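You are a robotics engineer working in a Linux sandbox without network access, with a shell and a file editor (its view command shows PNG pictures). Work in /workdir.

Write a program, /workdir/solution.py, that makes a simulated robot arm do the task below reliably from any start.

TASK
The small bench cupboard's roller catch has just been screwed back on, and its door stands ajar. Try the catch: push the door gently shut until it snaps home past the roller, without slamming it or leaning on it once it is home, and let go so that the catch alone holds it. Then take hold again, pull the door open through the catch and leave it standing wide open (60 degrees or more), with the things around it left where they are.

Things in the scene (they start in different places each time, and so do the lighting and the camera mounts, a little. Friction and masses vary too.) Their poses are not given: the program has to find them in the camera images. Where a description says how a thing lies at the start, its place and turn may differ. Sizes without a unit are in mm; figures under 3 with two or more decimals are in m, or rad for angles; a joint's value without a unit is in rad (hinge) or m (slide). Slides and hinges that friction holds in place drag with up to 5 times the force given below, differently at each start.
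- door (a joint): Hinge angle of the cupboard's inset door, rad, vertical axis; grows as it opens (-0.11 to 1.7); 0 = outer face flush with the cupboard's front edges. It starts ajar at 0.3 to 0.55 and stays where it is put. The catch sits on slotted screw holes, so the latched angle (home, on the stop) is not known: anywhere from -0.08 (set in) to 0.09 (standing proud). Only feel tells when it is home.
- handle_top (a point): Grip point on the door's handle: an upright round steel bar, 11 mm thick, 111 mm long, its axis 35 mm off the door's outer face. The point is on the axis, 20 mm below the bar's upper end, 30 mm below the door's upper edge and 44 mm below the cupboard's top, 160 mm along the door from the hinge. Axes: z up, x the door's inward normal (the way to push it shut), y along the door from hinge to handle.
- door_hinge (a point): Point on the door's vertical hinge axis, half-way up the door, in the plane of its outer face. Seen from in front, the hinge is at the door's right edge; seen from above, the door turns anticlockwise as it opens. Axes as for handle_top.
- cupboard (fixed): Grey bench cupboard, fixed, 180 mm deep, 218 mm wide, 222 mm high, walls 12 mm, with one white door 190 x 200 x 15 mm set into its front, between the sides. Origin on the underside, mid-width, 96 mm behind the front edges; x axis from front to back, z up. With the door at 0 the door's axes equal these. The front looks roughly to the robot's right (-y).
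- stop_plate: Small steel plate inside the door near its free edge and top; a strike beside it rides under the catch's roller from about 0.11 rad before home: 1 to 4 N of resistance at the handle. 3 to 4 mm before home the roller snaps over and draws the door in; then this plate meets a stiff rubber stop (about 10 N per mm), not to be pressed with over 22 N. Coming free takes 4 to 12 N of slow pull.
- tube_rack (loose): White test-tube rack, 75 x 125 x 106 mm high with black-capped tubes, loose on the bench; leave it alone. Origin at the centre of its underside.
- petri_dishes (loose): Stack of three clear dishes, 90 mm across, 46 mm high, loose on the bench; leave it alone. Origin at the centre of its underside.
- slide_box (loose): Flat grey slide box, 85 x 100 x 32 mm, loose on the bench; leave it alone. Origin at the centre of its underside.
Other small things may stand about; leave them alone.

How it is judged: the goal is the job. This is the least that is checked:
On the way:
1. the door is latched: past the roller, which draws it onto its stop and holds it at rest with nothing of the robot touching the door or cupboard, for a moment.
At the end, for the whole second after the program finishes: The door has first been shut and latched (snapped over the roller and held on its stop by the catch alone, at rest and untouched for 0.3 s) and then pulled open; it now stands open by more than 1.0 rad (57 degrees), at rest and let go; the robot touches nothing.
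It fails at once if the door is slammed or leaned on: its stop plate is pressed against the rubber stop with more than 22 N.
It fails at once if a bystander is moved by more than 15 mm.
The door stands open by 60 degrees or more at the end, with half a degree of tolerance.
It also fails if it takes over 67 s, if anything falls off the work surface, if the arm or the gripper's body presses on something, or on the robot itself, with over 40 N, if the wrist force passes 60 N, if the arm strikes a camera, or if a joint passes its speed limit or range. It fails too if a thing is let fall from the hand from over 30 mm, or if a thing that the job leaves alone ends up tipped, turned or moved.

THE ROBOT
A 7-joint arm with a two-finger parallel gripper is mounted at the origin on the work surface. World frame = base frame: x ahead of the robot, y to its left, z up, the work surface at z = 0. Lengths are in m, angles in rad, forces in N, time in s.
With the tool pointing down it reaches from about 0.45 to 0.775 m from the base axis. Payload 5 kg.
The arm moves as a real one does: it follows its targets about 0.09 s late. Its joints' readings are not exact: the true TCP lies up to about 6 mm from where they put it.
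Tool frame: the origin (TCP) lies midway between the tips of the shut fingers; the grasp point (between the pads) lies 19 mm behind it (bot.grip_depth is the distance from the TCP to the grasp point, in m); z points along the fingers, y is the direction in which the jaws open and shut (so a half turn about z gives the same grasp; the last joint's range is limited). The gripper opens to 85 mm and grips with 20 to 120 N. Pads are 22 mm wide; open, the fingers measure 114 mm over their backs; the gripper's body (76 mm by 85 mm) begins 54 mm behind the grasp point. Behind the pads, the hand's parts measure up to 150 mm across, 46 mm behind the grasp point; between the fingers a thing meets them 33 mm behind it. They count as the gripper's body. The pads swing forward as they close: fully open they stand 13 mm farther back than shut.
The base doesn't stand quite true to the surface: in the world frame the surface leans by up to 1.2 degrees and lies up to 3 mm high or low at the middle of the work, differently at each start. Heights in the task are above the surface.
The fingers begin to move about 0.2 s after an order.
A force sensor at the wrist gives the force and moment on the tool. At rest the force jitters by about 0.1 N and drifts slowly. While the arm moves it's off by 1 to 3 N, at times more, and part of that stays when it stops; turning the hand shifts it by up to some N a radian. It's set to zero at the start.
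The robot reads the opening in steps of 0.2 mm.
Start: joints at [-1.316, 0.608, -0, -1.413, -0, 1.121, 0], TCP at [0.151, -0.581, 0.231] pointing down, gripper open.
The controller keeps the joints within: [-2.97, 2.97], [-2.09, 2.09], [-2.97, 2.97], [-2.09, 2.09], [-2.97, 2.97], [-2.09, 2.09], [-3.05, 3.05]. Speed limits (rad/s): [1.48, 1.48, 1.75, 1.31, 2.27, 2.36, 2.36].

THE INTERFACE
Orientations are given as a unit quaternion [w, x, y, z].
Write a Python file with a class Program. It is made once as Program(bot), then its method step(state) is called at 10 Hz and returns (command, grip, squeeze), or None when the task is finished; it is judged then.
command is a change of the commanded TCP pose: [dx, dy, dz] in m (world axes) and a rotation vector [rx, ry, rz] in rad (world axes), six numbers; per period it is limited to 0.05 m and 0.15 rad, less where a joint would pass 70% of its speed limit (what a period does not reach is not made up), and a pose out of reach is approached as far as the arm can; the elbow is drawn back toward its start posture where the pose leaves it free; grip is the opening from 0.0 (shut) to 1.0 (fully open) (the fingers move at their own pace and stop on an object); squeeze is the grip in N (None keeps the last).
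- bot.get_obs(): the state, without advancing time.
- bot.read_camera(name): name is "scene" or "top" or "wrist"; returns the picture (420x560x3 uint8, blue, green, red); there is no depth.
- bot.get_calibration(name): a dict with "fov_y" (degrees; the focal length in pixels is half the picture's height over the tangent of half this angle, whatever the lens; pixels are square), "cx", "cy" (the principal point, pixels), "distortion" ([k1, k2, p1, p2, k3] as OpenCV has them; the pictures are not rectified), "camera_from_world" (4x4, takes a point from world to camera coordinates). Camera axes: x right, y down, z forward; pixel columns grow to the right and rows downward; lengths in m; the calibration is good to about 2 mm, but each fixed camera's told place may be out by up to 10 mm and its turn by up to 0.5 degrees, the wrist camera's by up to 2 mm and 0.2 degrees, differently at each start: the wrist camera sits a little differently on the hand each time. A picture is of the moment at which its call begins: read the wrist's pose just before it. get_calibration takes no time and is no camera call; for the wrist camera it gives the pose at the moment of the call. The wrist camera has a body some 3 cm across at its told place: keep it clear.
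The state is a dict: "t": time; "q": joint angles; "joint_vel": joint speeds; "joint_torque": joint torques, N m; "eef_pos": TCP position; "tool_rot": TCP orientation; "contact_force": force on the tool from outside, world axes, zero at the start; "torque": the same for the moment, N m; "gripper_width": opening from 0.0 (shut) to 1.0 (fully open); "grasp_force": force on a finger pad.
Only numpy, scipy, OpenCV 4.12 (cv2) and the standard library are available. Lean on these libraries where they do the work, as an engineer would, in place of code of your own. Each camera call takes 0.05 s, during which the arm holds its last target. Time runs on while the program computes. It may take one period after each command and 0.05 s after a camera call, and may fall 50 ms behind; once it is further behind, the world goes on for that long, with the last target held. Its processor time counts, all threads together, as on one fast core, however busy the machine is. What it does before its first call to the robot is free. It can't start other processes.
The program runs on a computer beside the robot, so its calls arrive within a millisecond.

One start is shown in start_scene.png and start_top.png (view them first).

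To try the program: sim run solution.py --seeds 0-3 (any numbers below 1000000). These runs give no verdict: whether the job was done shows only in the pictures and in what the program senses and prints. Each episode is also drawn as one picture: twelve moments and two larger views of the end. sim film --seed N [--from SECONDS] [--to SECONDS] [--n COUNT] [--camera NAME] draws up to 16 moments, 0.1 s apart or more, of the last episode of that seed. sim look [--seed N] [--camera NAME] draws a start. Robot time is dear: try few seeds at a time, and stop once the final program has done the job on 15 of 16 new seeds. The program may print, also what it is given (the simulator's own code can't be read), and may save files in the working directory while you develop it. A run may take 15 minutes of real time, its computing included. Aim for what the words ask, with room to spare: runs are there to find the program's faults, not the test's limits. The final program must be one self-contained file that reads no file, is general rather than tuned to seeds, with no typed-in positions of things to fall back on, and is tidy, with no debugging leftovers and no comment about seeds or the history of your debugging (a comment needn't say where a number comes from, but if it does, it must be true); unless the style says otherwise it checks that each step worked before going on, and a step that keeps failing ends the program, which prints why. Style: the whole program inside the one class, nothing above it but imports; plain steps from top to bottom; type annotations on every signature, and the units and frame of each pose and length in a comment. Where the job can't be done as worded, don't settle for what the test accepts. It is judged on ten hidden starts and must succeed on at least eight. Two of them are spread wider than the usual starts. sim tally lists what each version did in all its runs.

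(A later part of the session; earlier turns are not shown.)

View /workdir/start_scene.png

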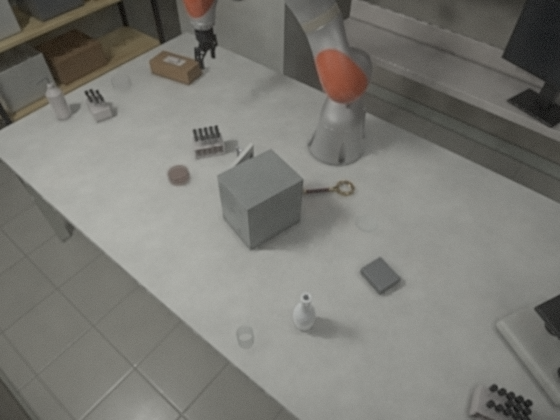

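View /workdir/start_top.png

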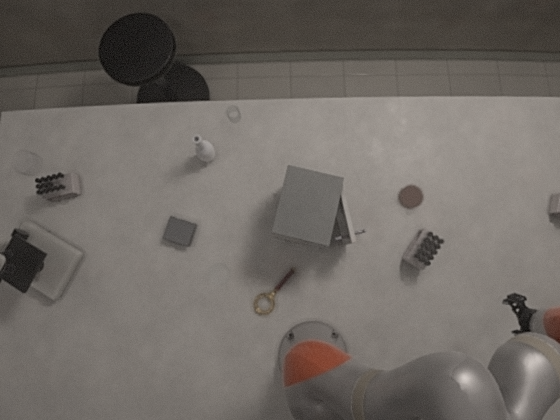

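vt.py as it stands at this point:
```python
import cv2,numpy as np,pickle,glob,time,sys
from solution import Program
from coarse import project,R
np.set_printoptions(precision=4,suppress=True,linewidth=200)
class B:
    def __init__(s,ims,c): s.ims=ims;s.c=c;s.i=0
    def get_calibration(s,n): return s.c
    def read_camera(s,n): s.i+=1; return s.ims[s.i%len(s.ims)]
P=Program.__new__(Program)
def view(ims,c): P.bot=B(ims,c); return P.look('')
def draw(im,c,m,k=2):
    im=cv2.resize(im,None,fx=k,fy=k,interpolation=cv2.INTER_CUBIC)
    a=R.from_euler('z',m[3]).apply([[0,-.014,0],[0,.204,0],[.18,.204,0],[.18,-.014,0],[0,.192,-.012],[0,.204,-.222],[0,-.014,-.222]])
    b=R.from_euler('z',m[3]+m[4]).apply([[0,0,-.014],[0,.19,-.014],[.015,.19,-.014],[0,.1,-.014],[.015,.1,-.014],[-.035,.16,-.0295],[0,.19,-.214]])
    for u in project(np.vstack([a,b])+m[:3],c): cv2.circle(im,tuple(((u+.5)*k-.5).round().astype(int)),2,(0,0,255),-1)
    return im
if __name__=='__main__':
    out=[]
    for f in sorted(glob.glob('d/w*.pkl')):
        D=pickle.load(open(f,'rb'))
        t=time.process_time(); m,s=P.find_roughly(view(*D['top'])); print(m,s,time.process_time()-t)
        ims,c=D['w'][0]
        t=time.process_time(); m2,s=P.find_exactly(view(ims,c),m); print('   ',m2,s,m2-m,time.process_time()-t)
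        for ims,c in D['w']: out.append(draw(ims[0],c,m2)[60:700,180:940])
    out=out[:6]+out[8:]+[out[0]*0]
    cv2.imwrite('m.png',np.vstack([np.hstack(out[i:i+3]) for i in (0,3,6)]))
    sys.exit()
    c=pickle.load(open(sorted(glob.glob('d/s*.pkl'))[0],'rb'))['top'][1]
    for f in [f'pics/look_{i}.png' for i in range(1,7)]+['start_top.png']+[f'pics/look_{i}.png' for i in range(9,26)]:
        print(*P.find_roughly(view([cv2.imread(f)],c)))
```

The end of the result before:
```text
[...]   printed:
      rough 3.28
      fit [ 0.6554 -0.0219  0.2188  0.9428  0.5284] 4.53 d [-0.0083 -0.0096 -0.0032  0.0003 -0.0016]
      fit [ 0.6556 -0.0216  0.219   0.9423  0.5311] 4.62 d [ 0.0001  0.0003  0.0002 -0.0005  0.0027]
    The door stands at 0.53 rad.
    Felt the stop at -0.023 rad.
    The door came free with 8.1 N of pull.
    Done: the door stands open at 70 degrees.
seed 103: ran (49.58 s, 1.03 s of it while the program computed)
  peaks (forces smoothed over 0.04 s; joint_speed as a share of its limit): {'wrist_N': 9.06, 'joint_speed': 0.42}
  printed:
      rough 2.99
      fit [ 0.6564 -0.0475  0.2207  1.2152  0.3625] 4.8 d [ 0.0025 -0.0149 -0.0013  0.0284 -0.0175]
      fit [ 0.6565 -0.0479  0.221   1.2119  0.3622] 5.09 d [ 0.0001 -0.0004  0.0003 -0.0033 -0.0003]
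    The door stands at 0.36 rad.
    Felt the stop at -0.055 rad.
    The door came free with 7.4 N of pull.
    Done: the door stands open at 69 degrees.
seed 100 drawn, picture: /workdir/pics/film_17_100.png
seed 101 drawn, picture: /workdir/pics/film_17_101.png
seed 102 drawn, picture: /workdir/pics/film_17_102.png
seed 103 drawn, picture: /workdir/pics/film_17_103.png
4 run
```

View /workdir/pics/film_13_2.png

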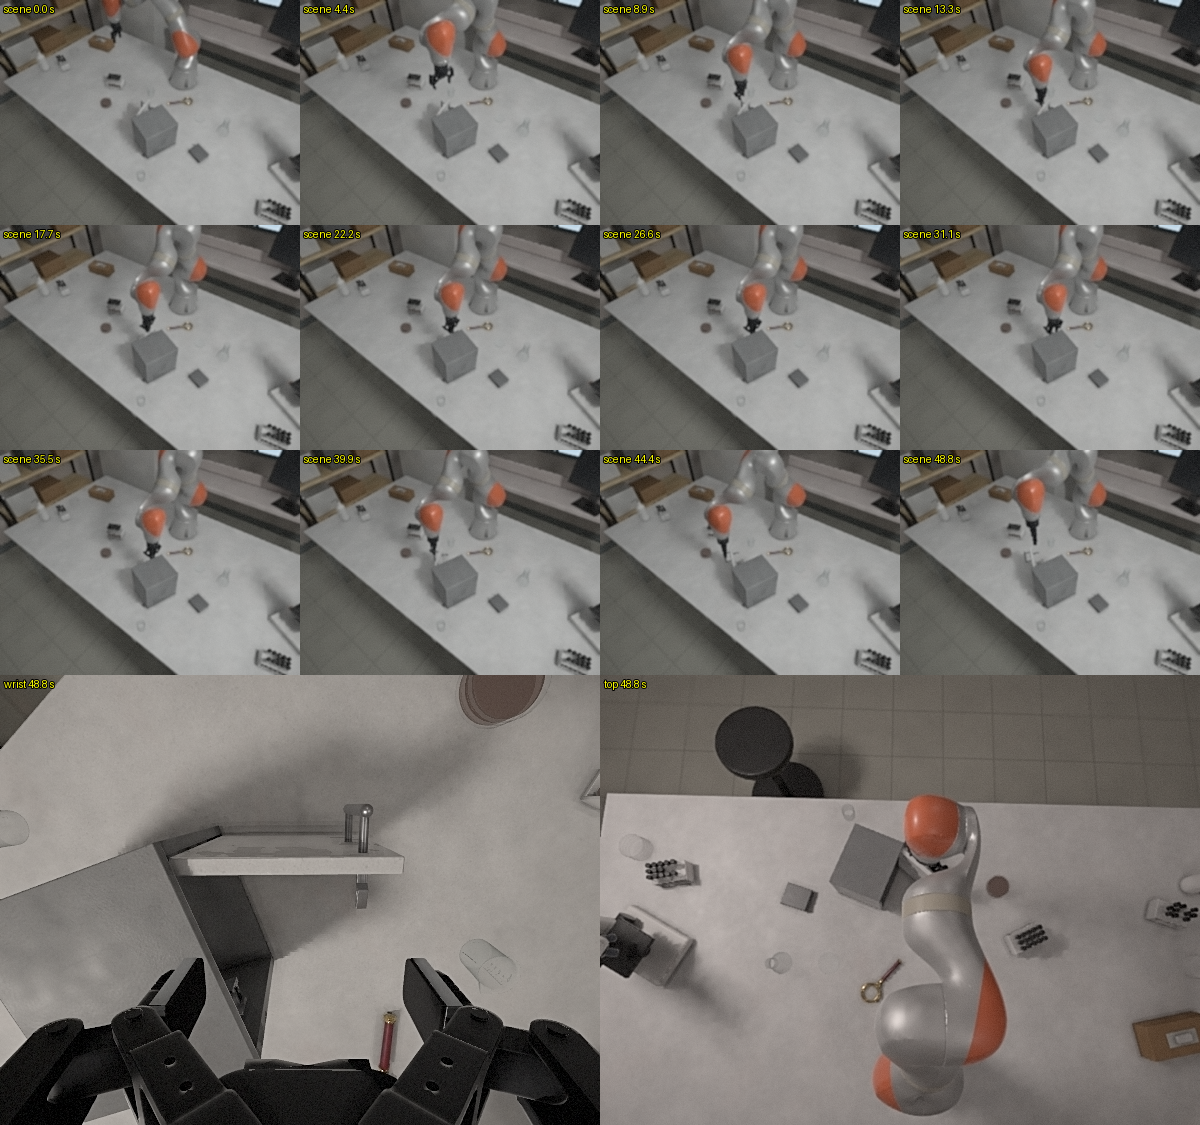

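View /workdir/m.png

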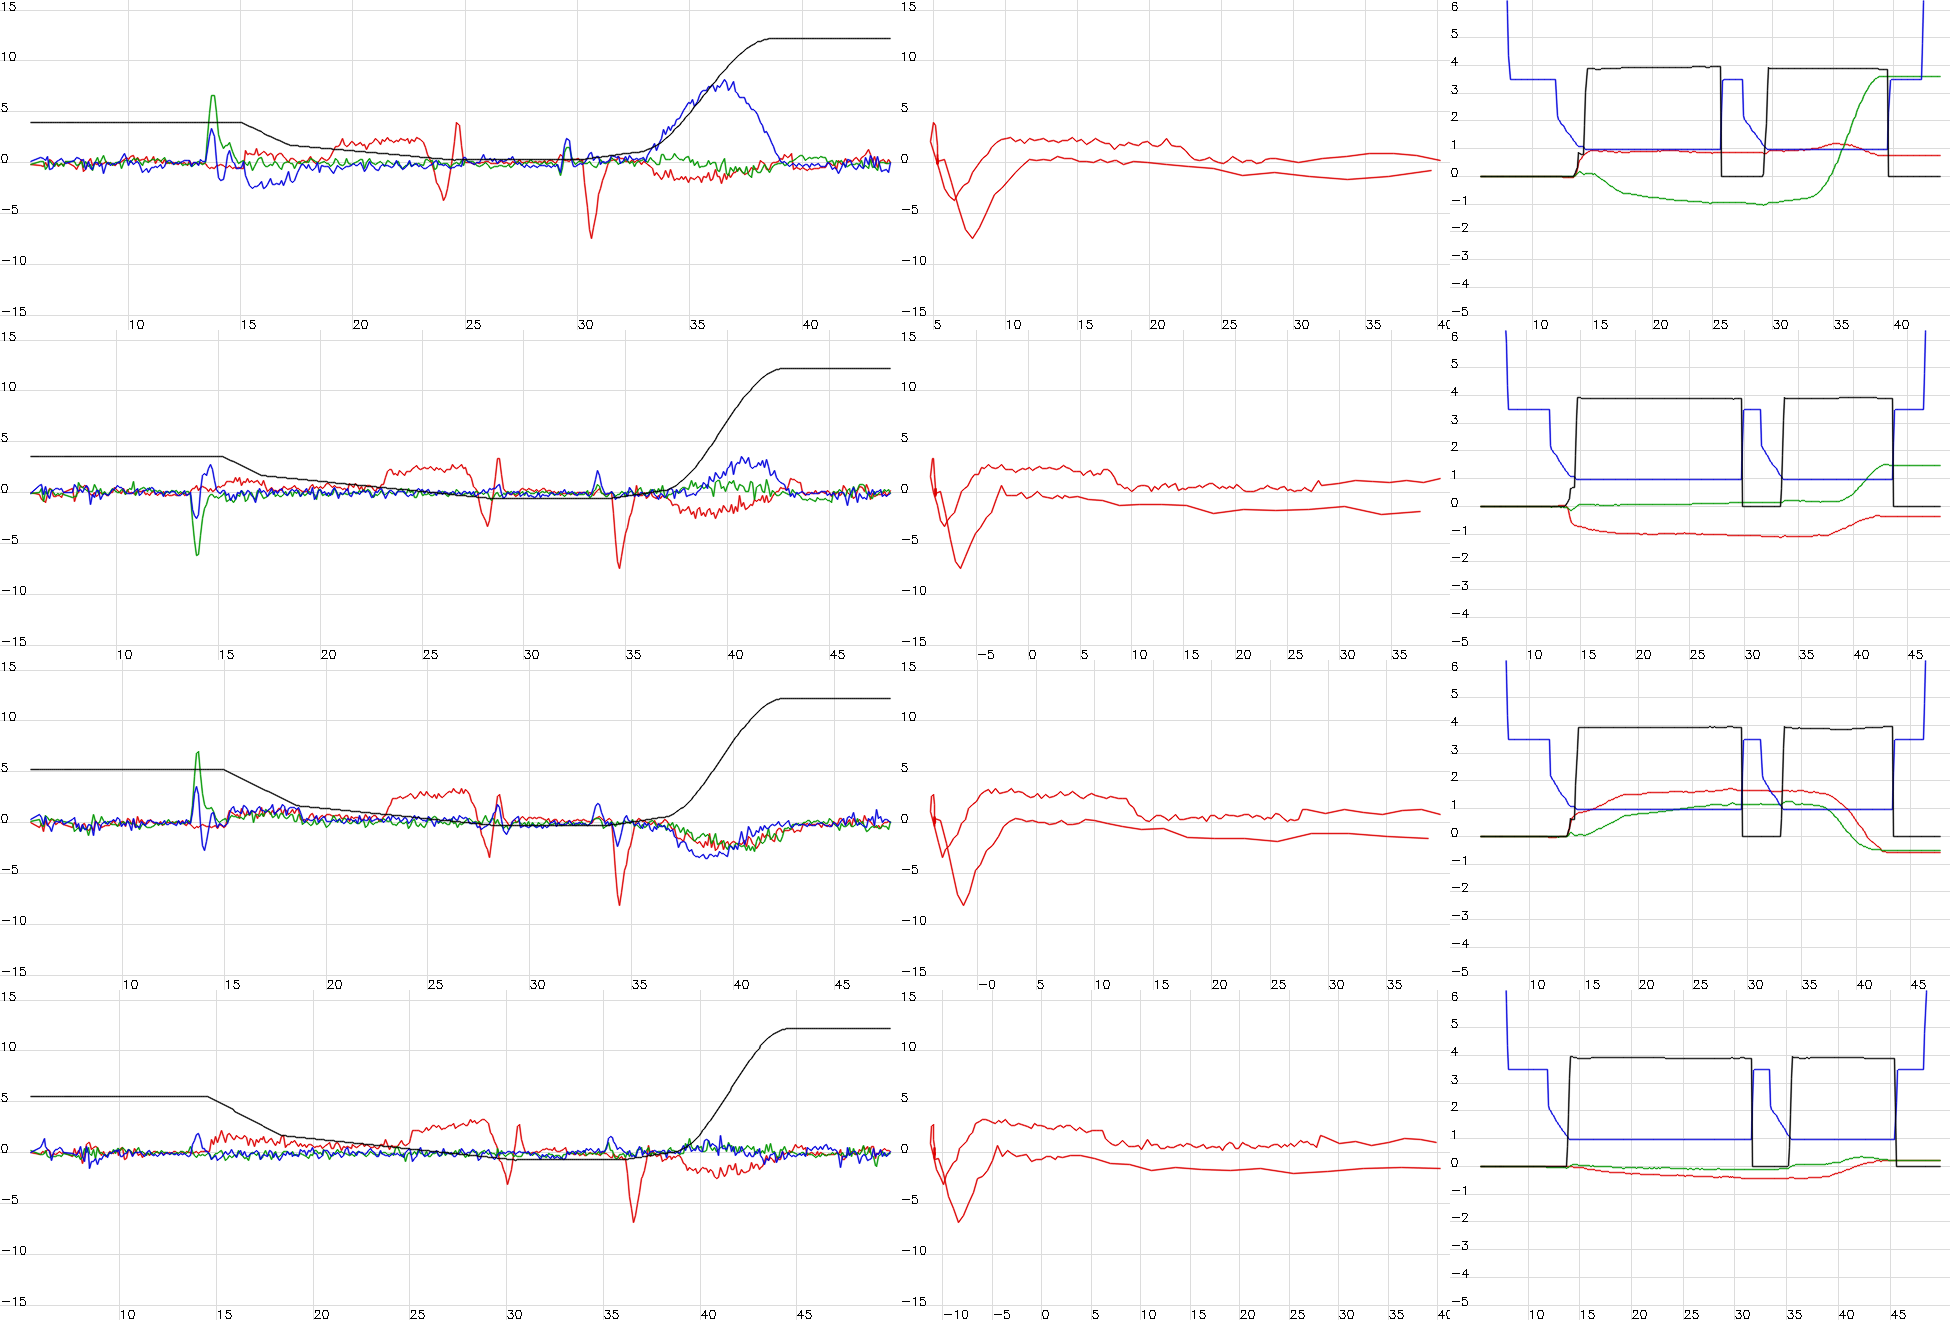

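```bash
cd /workdir; cat solution.py
```

```bash
cd /workdir; for s in $(seq 500 547); do sim look --seed $s --camera top | awk '{print $2}'; done > looks.txt; cat > vt2.py <<'E'
from vt import *
c=pickle.load(open(sorted(glob.glob('d/s*.pkl'))[0],'rb'))['top'][1]
out=[];M=[]
for f in open('looks.txt').read().split():
    im=cv2.imread(f); m,s=P.find_roughly(view([im],c)); M.append(np.r_[m,s])
    out.append(cv2.resize(draw(im,c,m)[180:600,340:860],(260,210),interpolation=cv2.INTER_AREA))
M=np.array(M);print(M.min(0),M.max(0))
cv2.imwrite('m.png',np.vstack([np.hstack(out[i:i+8]) for i in range(0,48,8)]))
E
sed -i 's/astype(int)),2,(0,0,255)/astype(int)),4,(0,0,255)/' vt.py; python3 vt2.py
```

View /workdir/m.png

```text
import itertools
from typing import Any, Generator, Optional

import cv2
import numpy as np
from scipy.optimize import differential_evolution
from scipy.spatial.transform import Rotation


class Program:
    """Latches the cupboard's door by feel, lets go, then pulls it wide open.

    A "model" is [x, y, z, yaw, angle]: the point where the hinge axis meets the plane of the
    cupboard's top (m, world), the cupboard's turn about world z (rad) and the door's angle (rad).
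    Cupboard frame: origin at that point, x from front to back, y from hinge to handle, z up.
    Door frame: the cupboard frame turned about z by the door's angle.
    The hand always points down, so its pose is a TCP position (m, world) and a "heading", the
    direction of the tool's x axis (rad, about world z). On the handle, the jaws shut along the door.
    """

    Order = tuple[np.ndarray, float, float]
    Steps = Generator[Order, None, Any]
    View = tuple[np.ndarray, dict]

    PERIOD = 0.1  # s
    # The cupboard: sizes in m; RIGHT and LEFT are the y of its outer sides (m, cupboard frame).
    HEIGHT, DEPTH, WALL = 0.222, 0.180, 0.012
    RIGHT, LEFT = -0.014, 0.204
    # The door: sizes in m; DOOR_TOP is the z of its upper face (m, door frame).
    DOOR_WIDTH, DOOR_THICKNESS, DOOR_TOP = 0.190, 0.015, -0.014
    # Grip point (m, door frame): 6 mm above handle_top, to keep the hand clear of the cupboard's top.
    HANDLE = np.array([-0.035, 0.160, -0.038])
    # Unit vectors at the handle (door frame): the way it opens, away from the hinge, up.
    AXES = Rotation.from_euler("z", np.arctan2(-HANDLE[0], HANDLE[1])).apply(np.diag([-1.0, 1.0, 1.0]))
    # Door angles, rad: feel for home between the first two; aim for WIDE; accept no less than LEAST.
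    NEAR_HOME, PAST_HOME, WIDE, LEAST = 0.18, -0.14, np.radians(70), np.radians(60)
    JAWS_FULL, JAWS_CLEAR = 0.085, 0.035  # openings, m
    SQUEEZE = 40.0  # N

    def __init__(self, bot: Any) -> None:
        self.bot = bot
        self.state = bot.get_obs()
        self.position, self.heading = self.hand_pose()  # as commanded: m, world; rad
        self.jaws = self.JAWS_FULL  # commanded opening, m
        self.model = np.zeros(5)
        self.angle = 0.0  # door angle the hand is commanded to, rad
        self.give = np.zeros(3)  # correction to the grip point, found by feel: m, door frame
        self.tare = np.zeros(3)  # force reading of the free hand: N, world
        self.steps = self.run()

    def step(self, state: dict) -> Optional[Order]:
        self.state = state
        try:
            return next(self.steps, None)
        except RuntimeError as reason:
            print(f"Stopped: {reason}.")
            return None

    # ------------------------------------------------------------------ the job

    def run(self) -> Steps:
        yield from self.find_cupboard()
        for _ in range(2):
            yield from self.find_handle()
            if (yield from self.reach_handle()) and (yield from self.take_hold()):
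                break
            self.jaws = self.JAWS_CLEAR
            yield from self.wait(0.6)
            yield from self.lift_away()
        else:
            raise RuntimeError("could not get hold of the handle, in two tries")
        for _ in range(2):
            yield from self.push_home()
            yield from self.let_go()
            if not (yield from self.take_hold()):
                raise RuntimeError("the handle did not stay where it was let go")
            if (yield from self.pull_through_catch()):
                break
        else:
            yield from self.let_go()
            raise RuntimeError("the catch did not hold the door, in two tries")
        yield from self.swing_wide()
        yield from self.let_go()
        yield from self.lift_away()
        yield from self.check_open()

    def find_cupboard(self) -> Steps:
        """Finds the cupboard roughly in the overhead picture and brings the hand high above it."""
        self.model, match = self.find_roughly(self.look("top"))
        if match < 1.8:
            raise RuntimeError("no cupboard in the overhead picture")
        yield from self.move(self.position + [0.03, 0.03, 0.12], self.heading, 0.9)  # up and clear: m, world
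        yield from self.move(*self.pose_at([-0.012, 0.095, 0.16], 0.0), 3.2)

    def find_handle(self) -> Steps:
        """Looks down on the door with the wrist camera, from several heights, until two views agree."""
        seen = []  # grip points, m, world
        for height in (0.16, 0.12, 0.14, 0.11):  # m above the cupboard's top
            position, heading = self.pose_at([-0.012, 0.095, height], 0.0)
            yield from self.move(position, heading, 0.2 + 12 * np.linalg.norm(position - self.position))
            yield from self.settle()
            model, match = self.find_exactly(self.look("wrist"), self.model)
            if match < 3.0:
                continue
            self.model, self.angle = model, model[4]
            handle, _ = self.pose_at(self.HANDLE, self.angle)
            if any(np.linalg.norm(handle - earlier) < 0.006 for earlier in seen):
                print(f"The door stands at {self.angle:.2f} rad.")
                return
            seen.append(handle)
        raise RuntimeError("the wrist pictures do not agree on where the handle is")

    def reach_handle(self) -> Steps:
        """Lowers the open jaws around the top of the bar; returns whether they got there untouched."""
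        self.jaws, self.give = self.JAWS_CLEAR, np.zeros(3)
        grip, heading = self.grip_pose()
        yield from self.move(grip + [0, 0, 0.06], heading, 1.4)  # m, world
        yield from self.settle()
        for order in self.move(grip, heading, 1.6):
            if np.linalg.norm(self.felt()) > 8.0:  # N
                return False
            yield order
        yield from self.settle()
        return np.linalg.norm(self.position - grip) < 0.004  # m

    def take_hold(self) -> Steps:
        """Shuts the jaws slowly, pausing while the hand centres itself; returns whether it holds the bar."""
        self.jaws = 0.022  # m
        for _ in range(50):
            if self.jaws < 0.008:
                break
            if abs(self.felt()[1]) < 3.0:  # N
                self.jaws -= 0.0006
            yield self.swing(0.0)
        self.jaws = 0.0
        for _ in range(6):
            yield self.swing(0.0)
        return self.holds_bar()

    def push_home(self) -> Steps:
        """Creeps through the catch until the rubber stop answers, then takes the load off."""
        while self.angle > self.NEAR_HOME:
            if self.felt()[0] > 10.0:  # N
                raise RuntimeError("something blocks the door on its way shut")
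            yield self.swing(-0.01)
        resistance = []  # N, one reading for each 0.33 mm of the handle's travel
        while True:
            resistance.append(self.felt()[0])
            # Only the stop, after the snap, makes the force rise this much this quickly.
            if resistance[-1] > np.clip(min(resistance[-8:]) + 4.5, 2.5, 10.0):
                break
            if self.angle < self.PAST_HOME:
                raise RuntimeError("the door met no stop")
            yield self.swing(-0.002)
        for _ in range(8):
            yield self.swing(np.clip(self.felt()[0] * 3e-4, -0.002, 0.002))
        self.check_hold()
        print(f"Felt the stop at {self.angle:.3f} rad.")

    def let_go(self) -> Steps:
        """Opens the jaws clear of the bar and leaves the door to itself for a second."""
        self.jaws = self.JAWS_CLEAR
        yield from self.wait(1.2)
        yield from self.settle()
        if self.state["gripper_width"] * self.JAWS_FULL < 0.028 or self.state["grasp_force"] > 1.0:  # m; N
            raise RuntimeError("the fingers did not come clear of the handle")

    def pull_through_catch(self) -> Steps:
        """Pulls slowly for 12 mm; returns whether the catch resisted and then came free."""
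        pull = []  # N
        for _ in range(25):
            yield self.swing(0.003)
            pull.append(-self.felt()[0])
            if pull[-1] > 25.0:
                raise RuntimeError("the catch does not come free")
        self.check_hold()
        print(f"The door came free with {max(pull):.1f} N of pull.")
        return max(pull) > max(2.5, np.median(pull[-5:]) + 1.5)

    def swing_wide(self) -> Steps:
        """Draws the door along its arc, stopping early if it resists, and brings it to rest."""
        start = self.angle
        for share in self.ramp(6.0):
            if np.linalg.norm(self.felt()) > 20.0:  # N
                break
            yield self.swing(start + share * (self.WIDE - start) - self.angle)
        for _ in range(6):
            yield self.swing(0.0)
        self.check_hold()

    def lift_away(self) -> Steps:
        """Raises the fingers above the cupboard and spreads them out of the wrist camera's view."""
        yield from self.move(self.position + [0, 0, 0.08], self.heading, 1.0)  # m, world
        self.jaws = self.JAWS_FULL

    def check_open(self) -> Steps:
        """Measures the door's angle with the wrist camera."""
        yield from self.move(*self.pose_at([0.03, 0.11, 0.11], self.angle), 1.2)
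        yield from self.settle()
        models = self.vary(np.r_[self.model[:4], 0], 0, 0, 0, 0, np.arange(0.6, 1.7, 0.005))
        match = self.door_match(self.look("wrist"), models, 0.003)
        angle = models[match.argmax(), 4]
        if match.max() < 1.0 or angle < self.LEAST:
            raise RuntimeError(f"the door is not seen wide open (best guess {np.degrees(angle):.0f} degrees)")
        print(f"Done: the door stands open at {np.degrees(angle):.0f} degrees.")

    # ------------------------------------------------------------------ moving and feeling

    def hand_pose(self) -> tuple[np.ndarray, float]:
        """The measured TCP position (m, world) and heading (rad)."""
        tool_x = Rotation.from_quat(self.state["tool_rot"], scalar_first=True).apply([1, 0, 0])
        return np.array(self.state["eef_pos"]), float(np.arctan2(tool_x[1], tool_x[0]))

    def pose_at(self, point: Any, angle: float) -> tuple[np.ndarray, float]:
        """Hand pose with the TCP at `point` (m, door frame at `angle` rad), camera on the outer side."""
        turn = self.model[3] + angle
        return self.model[:3] + Rotation.from_euler("z", turn).apply(point), turn - np.pi

    def grip_pose(self) -> tuple[np.ndarray, float]:
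        """Hand pose that has the handle between the pads at the commanded door angle."""
        return self.pose_at(self.HANDLE + self.give - [0, 0, self.bot.grip_depth], self.angle)

    def order(self, position: np.ndarray, heading: float) -> Order:
        """One period's order, taking the command to `position` (m, world) and `heading` (rad)."""
        command = np.r_[position - self.position, 0, 0, heading - self.heading]
        self.position, self.heading = position, heading
        return command, self.jaws / self.JAWS_FULL, self.SQUEEZE

    def ramp(self, seconds: float) -> np.ndarray:
        """Shares of a move, one a period, that start and end gently."""
        time = np.linspace(0, 1, round(seconds / self.PERIOD) + 1)[1:]
        return time * time * (3 - 2 * time)

    def move(self, position: np.ndarray, heading: float, seconds: float) -> Steps:
        """Goes in a straight line to `position` (m, world) and `heading` (rad)."""
        start, start_heading = self.position, self.heading
        for share in self.ramp(seconds):
            yield self.order(start + share * (position - start), start_heading + share * (heading - start_heading))

    def wait(self, seconds: float) -> Steps:
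        yield from self.move(self.position, self.heading, seconds)

    def settle(self) -> Steps:
        """Lets the free hand come to rest, then takes up its measured pose and zeroes the force."""
        yield from self.wait(0.3)
        readings = []
        for order in self.wait(0.3):
            yield order
            readings.append(self.state["contact_force"])
        self.tare = np.mean(readings, axis=0)
        self.position, self.heading = self.hand_pose()

    def felt(self) -> np.ndarray:
        """The force on the hand (N) along AXES."""
        door = Rotation.from_euler("z", self.model[3] + self.angle)
        return self.AXES @ door.apply(self.state["contact_force"] - self.tare, inverse=True)

    def swing(self, turn: float) -> Order:
        """Turns the door by `turn` (rad), giving way to any force across the handle's arc."""
        compliance = np.array([0.0, 2.5e-5, 1.5e-5])  # m per N and period, along AXES
        self.give += np.clip(self.felt() * compliance, -0.0005, 0.0005) @ self.AXES
        self.angle += turn
        return self.order(*self.grip_pose())

    def holds_bar(self) -> bool:
        """Whether the jaws are clamped on something as thick as the bar."""
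        opening = self.state["gripper_width"] * self.JAWS_FULL  # m
        return 0.006 < opening < 0.015 and self.state["grasp_force"] > 10.0

    def check_hold(self) -> None:
        if not self.holds_bar():
            raise RuntimeError("the handle slipped out of the jaws")

    # ------------------------------------------------------------------ seeing

    def look(self, camera: str) -> View:
        """A denoised Lab picture (colour weighted up) and its calibration; the arm must be at rest."""
        calibration = self.bot.get_calibration(camera)
        mean = np.mean([self.bot.read_camera(camera) for _ in range(3)], axis=0, dtype=np.float32)
        lab = cv2.cvtColor(cv2.GaussianBlur(mean / 255, (0, 0), 0.8), cv2.COLOR_BGR2Lab)
        return lab * np.float32([1, 2, 2]), calibration

    @staticmethod
    def sample(view: View, points: np.ndarray) -> np.ndarray:
        """The picture's colours at a 2-D array of points (m, world)."""
        picture, cal = view
        pose, (k1, k2, _, _, k3) = np.float32(cal["camera_from_world"]), np.float32(cal["distortion"])
        local = cv2.transform(np.float32(points), pose[:3])
        u, v = local[..., 0] / local[..., 2], local[..., 1] / local[..., 2]
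        r2 = u * u + v * v
        focal = float(picture.shape[0] / 2 / np.tan(np.radians(cal["fov_y"]) / 2))
        scale = focal * (1 + r2 * (k1 + r2 * (k2 + r2 * k3)))
        return cv2.remap(picture, u * scale + float(cal["cx"]), v * scale + float(cal["cy"]),
                         cv2.INTER_LINEAR, borderMode=cv2.BORDER_REPLICATE)

    def contrast(self, view: View, origins: np.ndarray, headings: np.ndarray, edges: list,
                 reach: float) -> np.ndarray:
        """Lab step, left side minus right, across level edges, for many placings of their frame.

        origins (m, world) and headings (rad) place the frame; an edge is (start, end) in m in that
        frame; the colours are read `reach` (m) to either side. Returns [placing, edge, channel].
        """
        start, end = np.float32(edges).transpose(1, 0, 2)
        left = np.cross([0, 0, 1], end - start)
        left *= reach / np.linalg.norm(left, axis=1, keepdims=True)
        line = np.linspace(start, end, 10, axis=1)
        local = np.stack([line + left[:, None], line - left[:, None]])
        turns = Rotation.from_euler("z", headings[:, None]).as_matrix()
        points = local.reshape(-1, 3) @ turns.transpose(0, 2, 1) + origins[:, None]
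        sides = self.sample(view, points).reshape(len(origins), *local.shape).mean(axis=3)
        return sides[:, 0] - sides[:, 1]

    def case_match(self, view: View, models: np.ndarray, reach: float) -> np.ndarray:
        """How well the front part of the cupboard's top fits the picture, for each model."""
        edges = [((0, y0, z), (0, y1, z))
                 for y0, y1 in itertools.pairwise((0.02, 0.105, 0.19)) for z in (0, -self.WALL)]
        edges += [((0.002, y, 0), (0.035, y, 0)) for y in (self.RIGHT, self.LEFT)]
        steps = self.contrast(view, models[:, :3], models[:, 3], edges, reach)
        return np.log1p(np.linalg.norm(steps, axis=2)).mean(axis=1)

    def door_match(self, view: View, models: np.ndarray, reach: float) -> np.ndarray:
        """How well the door's bright upper face fits the picture, for each model."""
        width, thick, z = self.DOOR_WIDTH, self.DOOR_THICKNESS, self.DOOR_TOP
        outline = [(thick, 0.06, z), (thick, 0.125, z), (thick, width, z), (0, width, z), (0, 0.11, z), (0, 0.03, z)]
        steps = self.contrast(view, models[:, :3], models[:, 3] + models[:, 4],
                              list(itertools.pairwise(outline)), reach)
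        steps[..., 0] = np.maximum(steps[..., 0], 0)
        return np.log1p(np.linalg.norm(steps, axis=2)).mean(axis=1)

    @staticmethod
    def vary(model: np.ndarray, *offsets: Any) -> np.ndarray:
        """All models that differ from `model` by one choice from each of five lists of offsets."""
        return model + np.stack(np.meshgrid(*offsets), axis=-1).reshape(-1, 5)

    def find_roughly(self, view: View) -> tuple[np.ndarray, float]:
        """Searches the overhead picture for the cupboard's top with the door ajar beside it."""
        cell, size = 0.003, 301  # a plan of the space ahead of the robot: m per cell, cells per side
        axis = (np.arange(size) - size // 2) * cell
        grid = np.stack([*np.meshgrid(axis, axis), np.zeros((size, size))], axis=-1)
        centre = np.array([0.55, 0.1, self.HEIGHT])  # m, world
        half_x, half_y = round(self.DEPTH / 2 / cell), round((self.LEFT - self.RIGHT) / 2 / cell)
        to_hinge = np.array([-self.DEPTH / 2, -(self.LEFT + self.RIGHT) / 2, 0])  # m, from the top's middle
        found = []
        for yaw in np.radians(np.arange(26, 155, 2)):
            turn = Rotation.from_euler("z", yaw)
            points = grid @ turn.as_matrix().T + centre
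            plan = self.sample(view, points)
            across_x = np.linalg.norm(cv2.blur(cv2.Sobel(plan, -1, 1, 0), (1, 13)), axis=2)
            across_y = np.linalg.norm(cv2.blur(cv2.Sobel(plan, -1, 0, 1), (13, 1)), axis=2)
            ends = cv2.blur(np.log1p(across_x / 5), (1, 2 * half_y - 11))
            sides = cv2.blur(np.log1p(across_y / 5), (2 * half_x - 11, 1))
            outline = (ends[half_y:-half_y, :-2 * half_x] * ends[half_y:-half_y, 2 * half_x:]
                       * sides[:-2 * half_y, half_x:-half_x] * sides[2 * half_y:, half_x:-half_x]) ** 0.25
            _, score, _, (column, row) = cv2.minMaxLoc(outline)
            hinge = points[row + half_y, column + half_x] + turn.apply(to_hinge)
            models = self.vary(np.r_[hinge, yaw, 0], 0, 0, 0, 0, np.arange(0.2, 0.7, 0.01))
            door = self.door_match(view, models, 0.004)
            found.append((models[door.argmax()], score + door.max() / 2))
        return max(found, key=lambda candidate: candidate[1])

    def find_exactly(self, view: View, rough: np.ndarray) -> tuple[np.ndarray, float]:
        """Fits the model to a wrist picture: a grid search, then a fine search around its best."""
        shifts = np.arange(-0.036, 0.0361, 0.002)  # m, world
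        cases = self.vary(rough, shifts, shifts, 0, np.radians([-3, -1.5, 0, 1.5, 3]), 0)
        cases = cases[np.argsort(-self.case_match(view, cases, 0.002))[:100]]
        models = np.vstack([self.vary(case, 0, 0, 0, 0, np.arange(-0.12, 0.121, 0.01)) for case in cases])
        best = models[np.argmax(self.case_match(view, models, 0.002) + self.door_match(view, models, 0.002))]
        span = np.array([0.008, 0.008, 0.012, 0.05, 0.07])  # m and rad, as the model
        fit = differential_evolution(
            lambda trial: -self.case_match(view, trial.T, 0.001) - self.door_match(view, trial.T, 0.001),
            list(zip(best - span, best + span)), strategy="rand1bin", popsize=30, maxiter=100, tol=0.003,
            mutation=(0.3, 0.7), recombination=0.9, rng=0, polish=False, updating="deferred", vectorized=True)
        return fit.x, -float(fit.fun)
```

```text
[ 0.5662 -0.1154  0.222   0.9076  0.28    2.509 ] [0.7323 0.2381 0.222  1.9548 0.52   3.784 ]
```

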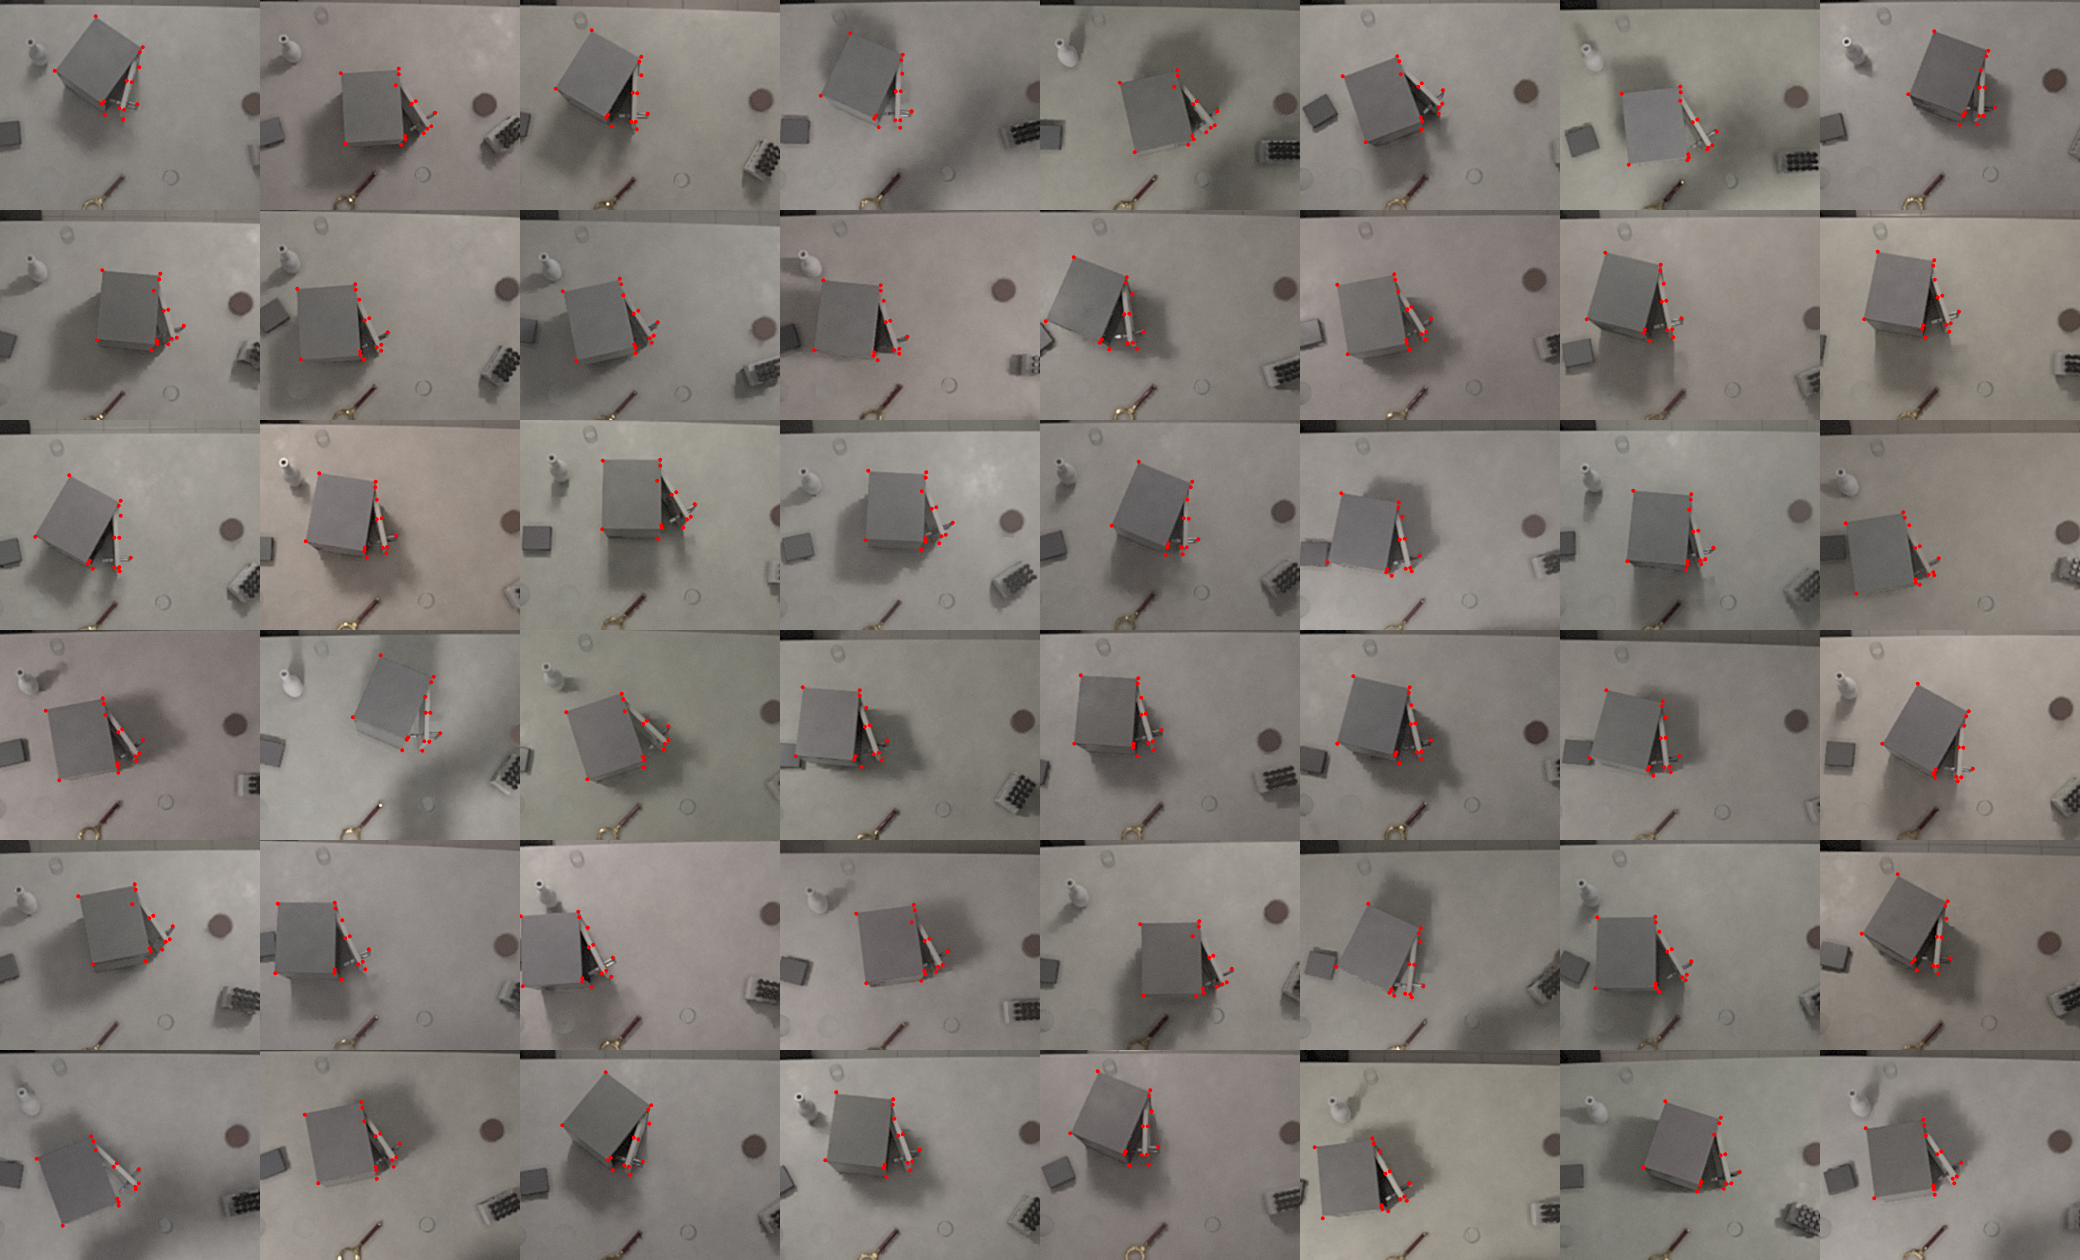

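```bash
cd /workdir; python3 - <<'E'
s=open('solution.py').read()
def rep(a,b):
    global s
    assert s.count(a)==1,a
    s=s.replace(a,b)
rep('The door came free with {max(pull):.1f} N of pull.','The catch held with up to {max(pull):.1f} N.')
rep('0.095, 0.16], 0.0), 3.2)','0.095, 0.16], 0.0), 3.2)  # m, cupboard frame')
rep('0.095, height], 0.0)','0.095, height], 0.0)  # m, cupboard frame')
rep('self.angle), 1.2)','self.angle), 1.2)  # m, door frame')
rep('< 0.006 for earlier in seen):','< 0.006 for earlier in seen):  # m')
rep('''            if self.jaws < 0.008:
''','''            if self.jaws < 0.008:  # m
''')
rep('self.jaws -= 0.0006','self.jaws -= 0.0006  # m')
rep('''fits the picture, for each model."""
        edges = [''','''fits the picture, for each model."""
        # Both front edges of the top panel and the start of its sides: m, cupboard frame.
        edges = [''')
rep('''        outline = [(thick, 0.06''','''        # Anticlockwise round the part that stands out of the cupboard: m, door frame.
        outline = [(thick, 0.06''')
rep('''self.HEIGHT])  # m, world''','''self.HEIGHT])  # middle of the searched space: m, world''')
rep("# m, from the top's middle","# from the top's middle: m, cupboard axes")
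open('solution.py','w').write(s)
E
sim run solution.py --seeds 500-507
```

```text
seed 500: ran (46.22 s, 0.82 s of it while the program computed)
  peaks (forces smoothed over 0.04 s; joint_speed as a share of its limit): {'wrist_N': 8.69, 'joint_speed': 0.5}
  printed:
    The door stands at 0.36 rad.
    Felt the stop at 0.002 rad.
    The catch held with up to 9.0 N.
    Done: the door stands open at 70 degrees.
seed 501: ran (49.95 s, 0.65 s of it while the program computed)
  peaks (forces smoothed over 0.04 s; joint_speed as a share of its limit): {'wrist_N': 7.34, 'joint_speed': 0.32}
  printed:
    The door stands at 0.50 rad.
    Felt the stop at -0.052 rad.
    The catch held with up to 7.7 N.
    Done: the door stands open at 70 degrees.
seed 502: ran (47.23 s, 0.83 s of it while the program computed)
  peaks (forces smoothed over 0.04 s; joint_speed as a share of its limit): {'wrist_N': 8.63, 'joint_speed': 0.5}
  printed:
    The door stands at 0.50 rad.
    Felt the stop at 0.007 rad.
    The catch held with up to 8.3 N.
    Done: the door stands open at 70 degrees.
seed 503: ran (49.71 s, 1.11 s of it while the program computed)
  peaks (forces smoothed over 0.04 s; joint_speed as a share of its limit): {'wrist_N': 6.93, 'joint_speed': 0.48}
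  printed:
    The door stands at 0.39 rad.
    Felt the stop at -0.064 rad.
    The catch held with up to 6.9 N.
    Done: the door stands open at 69 degrees.
seed 504: ran (51.44 s, 0.74 s of it while the program computed)
  peaks (forces smoothed over 0.04 s; joint_speed as a share of its limit): {'wrist_N': 9.79, 'joint_speed': 0.32}
  printed:
    The door stands at 0.42 rad.
    Felt the stop at -0.064 rad.
    The catch held with up to 7.4 N.
    Done: the door stands open at 69 degrees.
seed 505: ran (49.6 s, 0.9 s of it while the program computed)
  peaks (forces smoothed over 0.04 s; joint_speed as a share of its limit): {'wrist_N': 8.35, 'joint_speed': 0.41}
  printed:
    The door stands at 0.43 rad.
    Felt the stop at -0.042 rad.
    The catch held with up to 8.0 N.
    Done: the door stands open at 70 degrees.
seed 506: ran (46.82 s, 0.72 s of it while the program computed)
  peaks (forces smoothed over 0.04 s; joint_speed as a share of its limit): {'wrist_N': 8.69, 'joint_speed': 0.35}
  printed:
    The door stands at 0.42 rad.
    Felt the stop at -0.003 rad.
    The catch held with up to 8.3 N.
    Done: the door stands open at 69 degrees.
seed 507: ran (42.2 s, 0.9 s of it while the program computed)
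  peaks (forces smoothed over 0.04 s; joint_speed as a share of its limit): {'wrist_N': 9.67, 'joint_speed': 0.4}
  printed:
    The door stands at 0.30 rad.
    Felt the stop at 0.075 rad.
    The catch held with up to 5.8 N.
    Done: the door stands open at 70 degrees.
seed 500 drawn, picture: /workdir/pics/film_25_500.png
seed 501 drawn, picture: /workdir/pics/film_25_501.png
seed 502 drawn, picture: /workdir/pics/film_25_502.png
seed 503 drawn, picture: /workdir/pics/film_25_503.png
seed 504 drawn, picture: /workdir/pics/film_25_504.png
seed 505 drawn, picture: /workdir/pics/film_25_505.png
seed 506 drawn, picture: /workdir/pics/film_25_506.png
seed 507 drawn, picture: /workdir/pics/film_25_507.png
8 run
```

```bash
cd /workdir; sim run solution.py --seeds 512,523,525,534,536,537,540,542 || for s in 512 523 525 534 536 537 540 542; do sim run solution.py --seeds $s; done; sim tally
```

```text
seed 512: ran (45.4 s, 1.0 s of it while the program computed)
  peaks (forces smoothed over 0.04 s; joint_speed as a share of its limit): {'wrist_N': 6.92, 'joint_speed': 0.52}
  printed:
    The door stands at 0.50 rad.
    Felt the stop at 0.045 rad.
    The catch held with up to 7.1 N.
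    Done: the door stands open at 69 degrees.
seed 523: ran (47.51 s, 0.71 s of it while the program computed)
  peaks (forces smoothed over 0.04 s; joint_speed as a share of its limit): {'wrist_N': 9.99, 'joint_speed': 0.41}
  printed:
    The door stands at 0.32 rad.
    Felt the stop at -0.026 rad.
    The catch held with up to 8.1 N.
    Done: the door stands open at 69 degrees.
seed 525: ran (47.49 s, 1.09 s of it while the program computed)
  peaks (forces smoothed over 0.04 s; joint_speed as a share of its limit): {'wrist_N': 8.27, 'joint_speed': 0.39}
  printed:
    The door stands at 0.36 rad.
    Felt the stop at -0.014 rad.
    The catch held with up to 8.7 N.
    Done: the door stands open at 69 degrees.
seed 534: ran (47.24 s, 0.64 s of it while the program computed)
  peaks (forces smoothed over 0.04 s; joint_speed as a share of its limit): {'wrist_N': 8.97, 'joint_speed': 0.48}
  printed:
    The door stands at 0.41 rad.
    Felt the stop at 0.016 rad.
    The catch held with up to 8.2 N.
    Done: the door stands open at 70 degrees.
seed 536: ran (44.88 s, 0.78 s of it while the program computed)
  peaks (forces smoothed over 0.04 s; joint_speed as a share of its limit): {'wrist_N': 7.77, 'joint_speed': 0.31}
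  printed:
    The door stands at 0.42 rad.
    Felt the stop at 0.046 rad.
    The catch held with up to 8.0 N.
    Done: the door stands open at 70 degrees.
seed 537: ran (47.69 s, 0.69 s of it while the program computed)
  peaks (forces smoothed over 0.04 s; joint_speed as a share of its limit): {'wrist_N': 7.51, 'joint_speed': 0.5}
  printed:
    The door stands at 0.33 rad.
    Felt the stop at -0.038 rad.
    The catch held with up to 7.2 N.
    Done: the door stands open at 69 degrees.
seed 540: ran (49.63 s, 0.83 s of it while the program computed)
  peaks (forces smoothed over 0.04 s; joint_speed as a share of its limit): {'wrist_N': 9.45, 'joint_speed': 0.36}
  printed:
    The door stands at 0.43 rad.
    Felt the stop at -0.049 rad.
    The catch held with up to 7.9 N.
    Done: the door stands open at 69 degrees.
seed 542: ran (46.13 s, 0.73 s of it while the program computed)
  peaks (forces smoothed over 0.04 s; joint_speed as a share of its limit): {'wrist_N': 7.86, 'joint_speed': 0.53}
  printed:
    The door stands at 0.34 rad.
    Felt the stop at -0.007 rad.
    The catch held with up to 8.2 N.
    Done: the door stands open at 70 degrees.
seed 512 drawn, picture: /workdir/pics/film_33_512.png
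seed 523 drawn, picture: /workdir/pics/film_33_523.png
seed 525 drawn, picture: /workdir/pics/film_33_525.png
seed 534 drawn, picture: /workdir/pics/film_33_534.png
seed 536 drawn, picture: /workdir/pics/film_33_536.png
seed 537 drawn, picture: /workdir/pics/film_33_537.png
seed 540 drawn, picture: /workdir/pics/film_33_540.png
seed 542 drawn, picture: /workdir/pics/film_33_542.png
8 run
version 1, p0.py: 2 runs, on seeds 0-1; peak wrist force 0 N, highest fall 0 mm, largest shift of a thing to be left alone 0 mm
version 2, p1.py: 5 runs, on seeds 0-4; peak wrist force 2 N, highest fall 0 mm, largest shift of a thing to be left alone 0 mm
version 3, dbg.py: 2 runs, on seeds 0-1; peak wrist force 29 N, highest fall 0 mm, largest shift of a thing to be left alone 1 mm
version 4, dbg.py: 4 runs, on seeds 2-5; peak wrist force 10 N, highest fall 0 mm, largest shift of a thing to be left alone 1 mm
version 5, dbg.py: 4 runs, on seeds 100-103; peak wrist force 10 N, highest fall 0 mm, largest shift of a thing to be left alone 0 mm
version 6, solution.py as it stands: 16 runs, on seeds 500-507,512,523,525,534,536-537,540,542; peak wrist force 10 N, highest fall 0 mm, largest shift of a thing to be left alone 1 mm
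```

```bash
cd /workdir; python3 -c "
import cv2,glob,numpy as np
im=[cv2.resize(cv2.imread(f)[675:,:600],(400,300),interpolation=cv2.INTER_AREA) for f in sorted(glob.glob('pics/film_25_*')+glob.glob('pics/film_33_*'))]
cv2.imwrite('m.png',np.vstack([np.hstack(im[i:i+4]) for i in range(0,16,4)]))"; cp $(sim film --seed 504 --from 26 --to 39 --n 12 --camera wrist | grep -o '/workdir.*png') f.png
```

View /workdir/m.png

View /workdir/f.png

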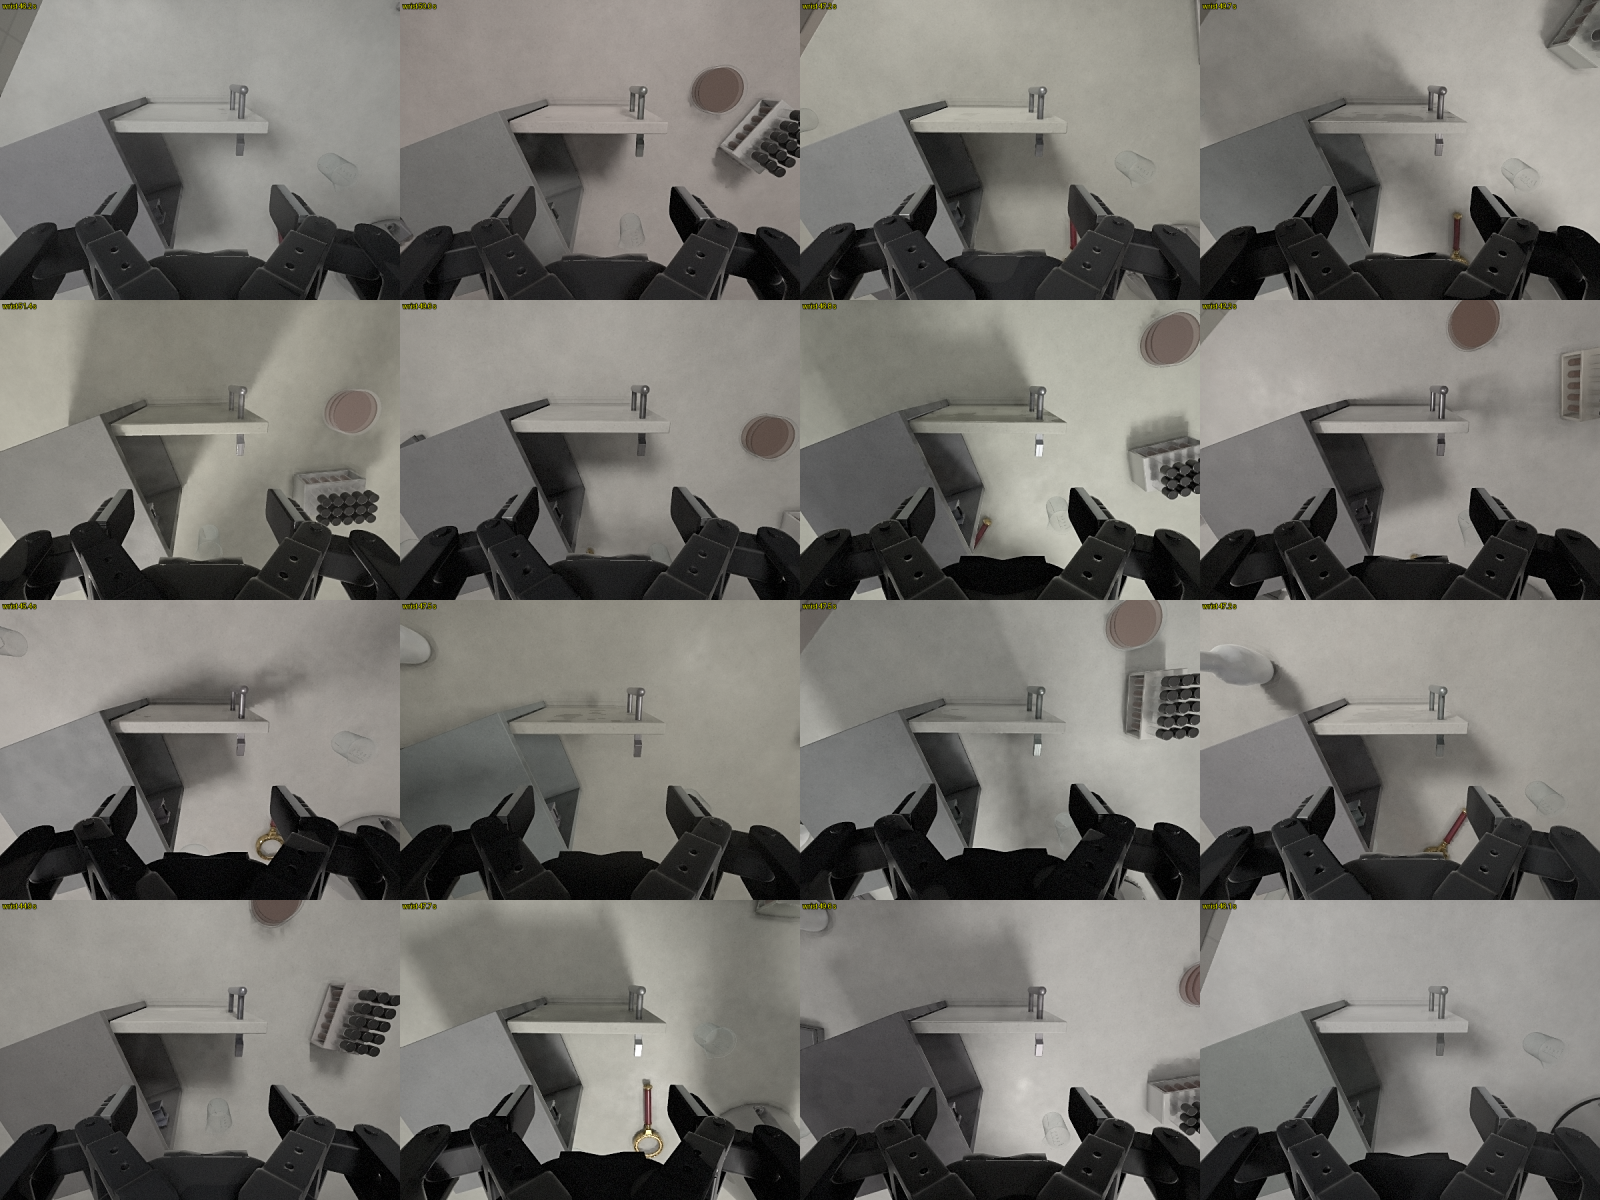

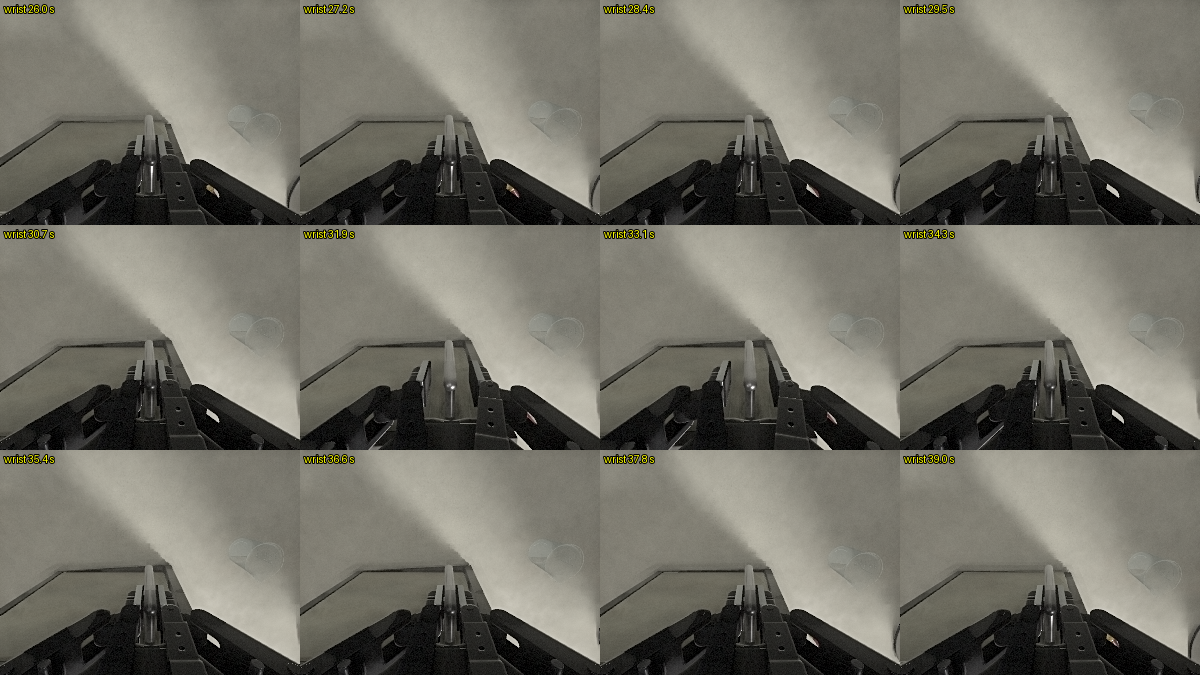

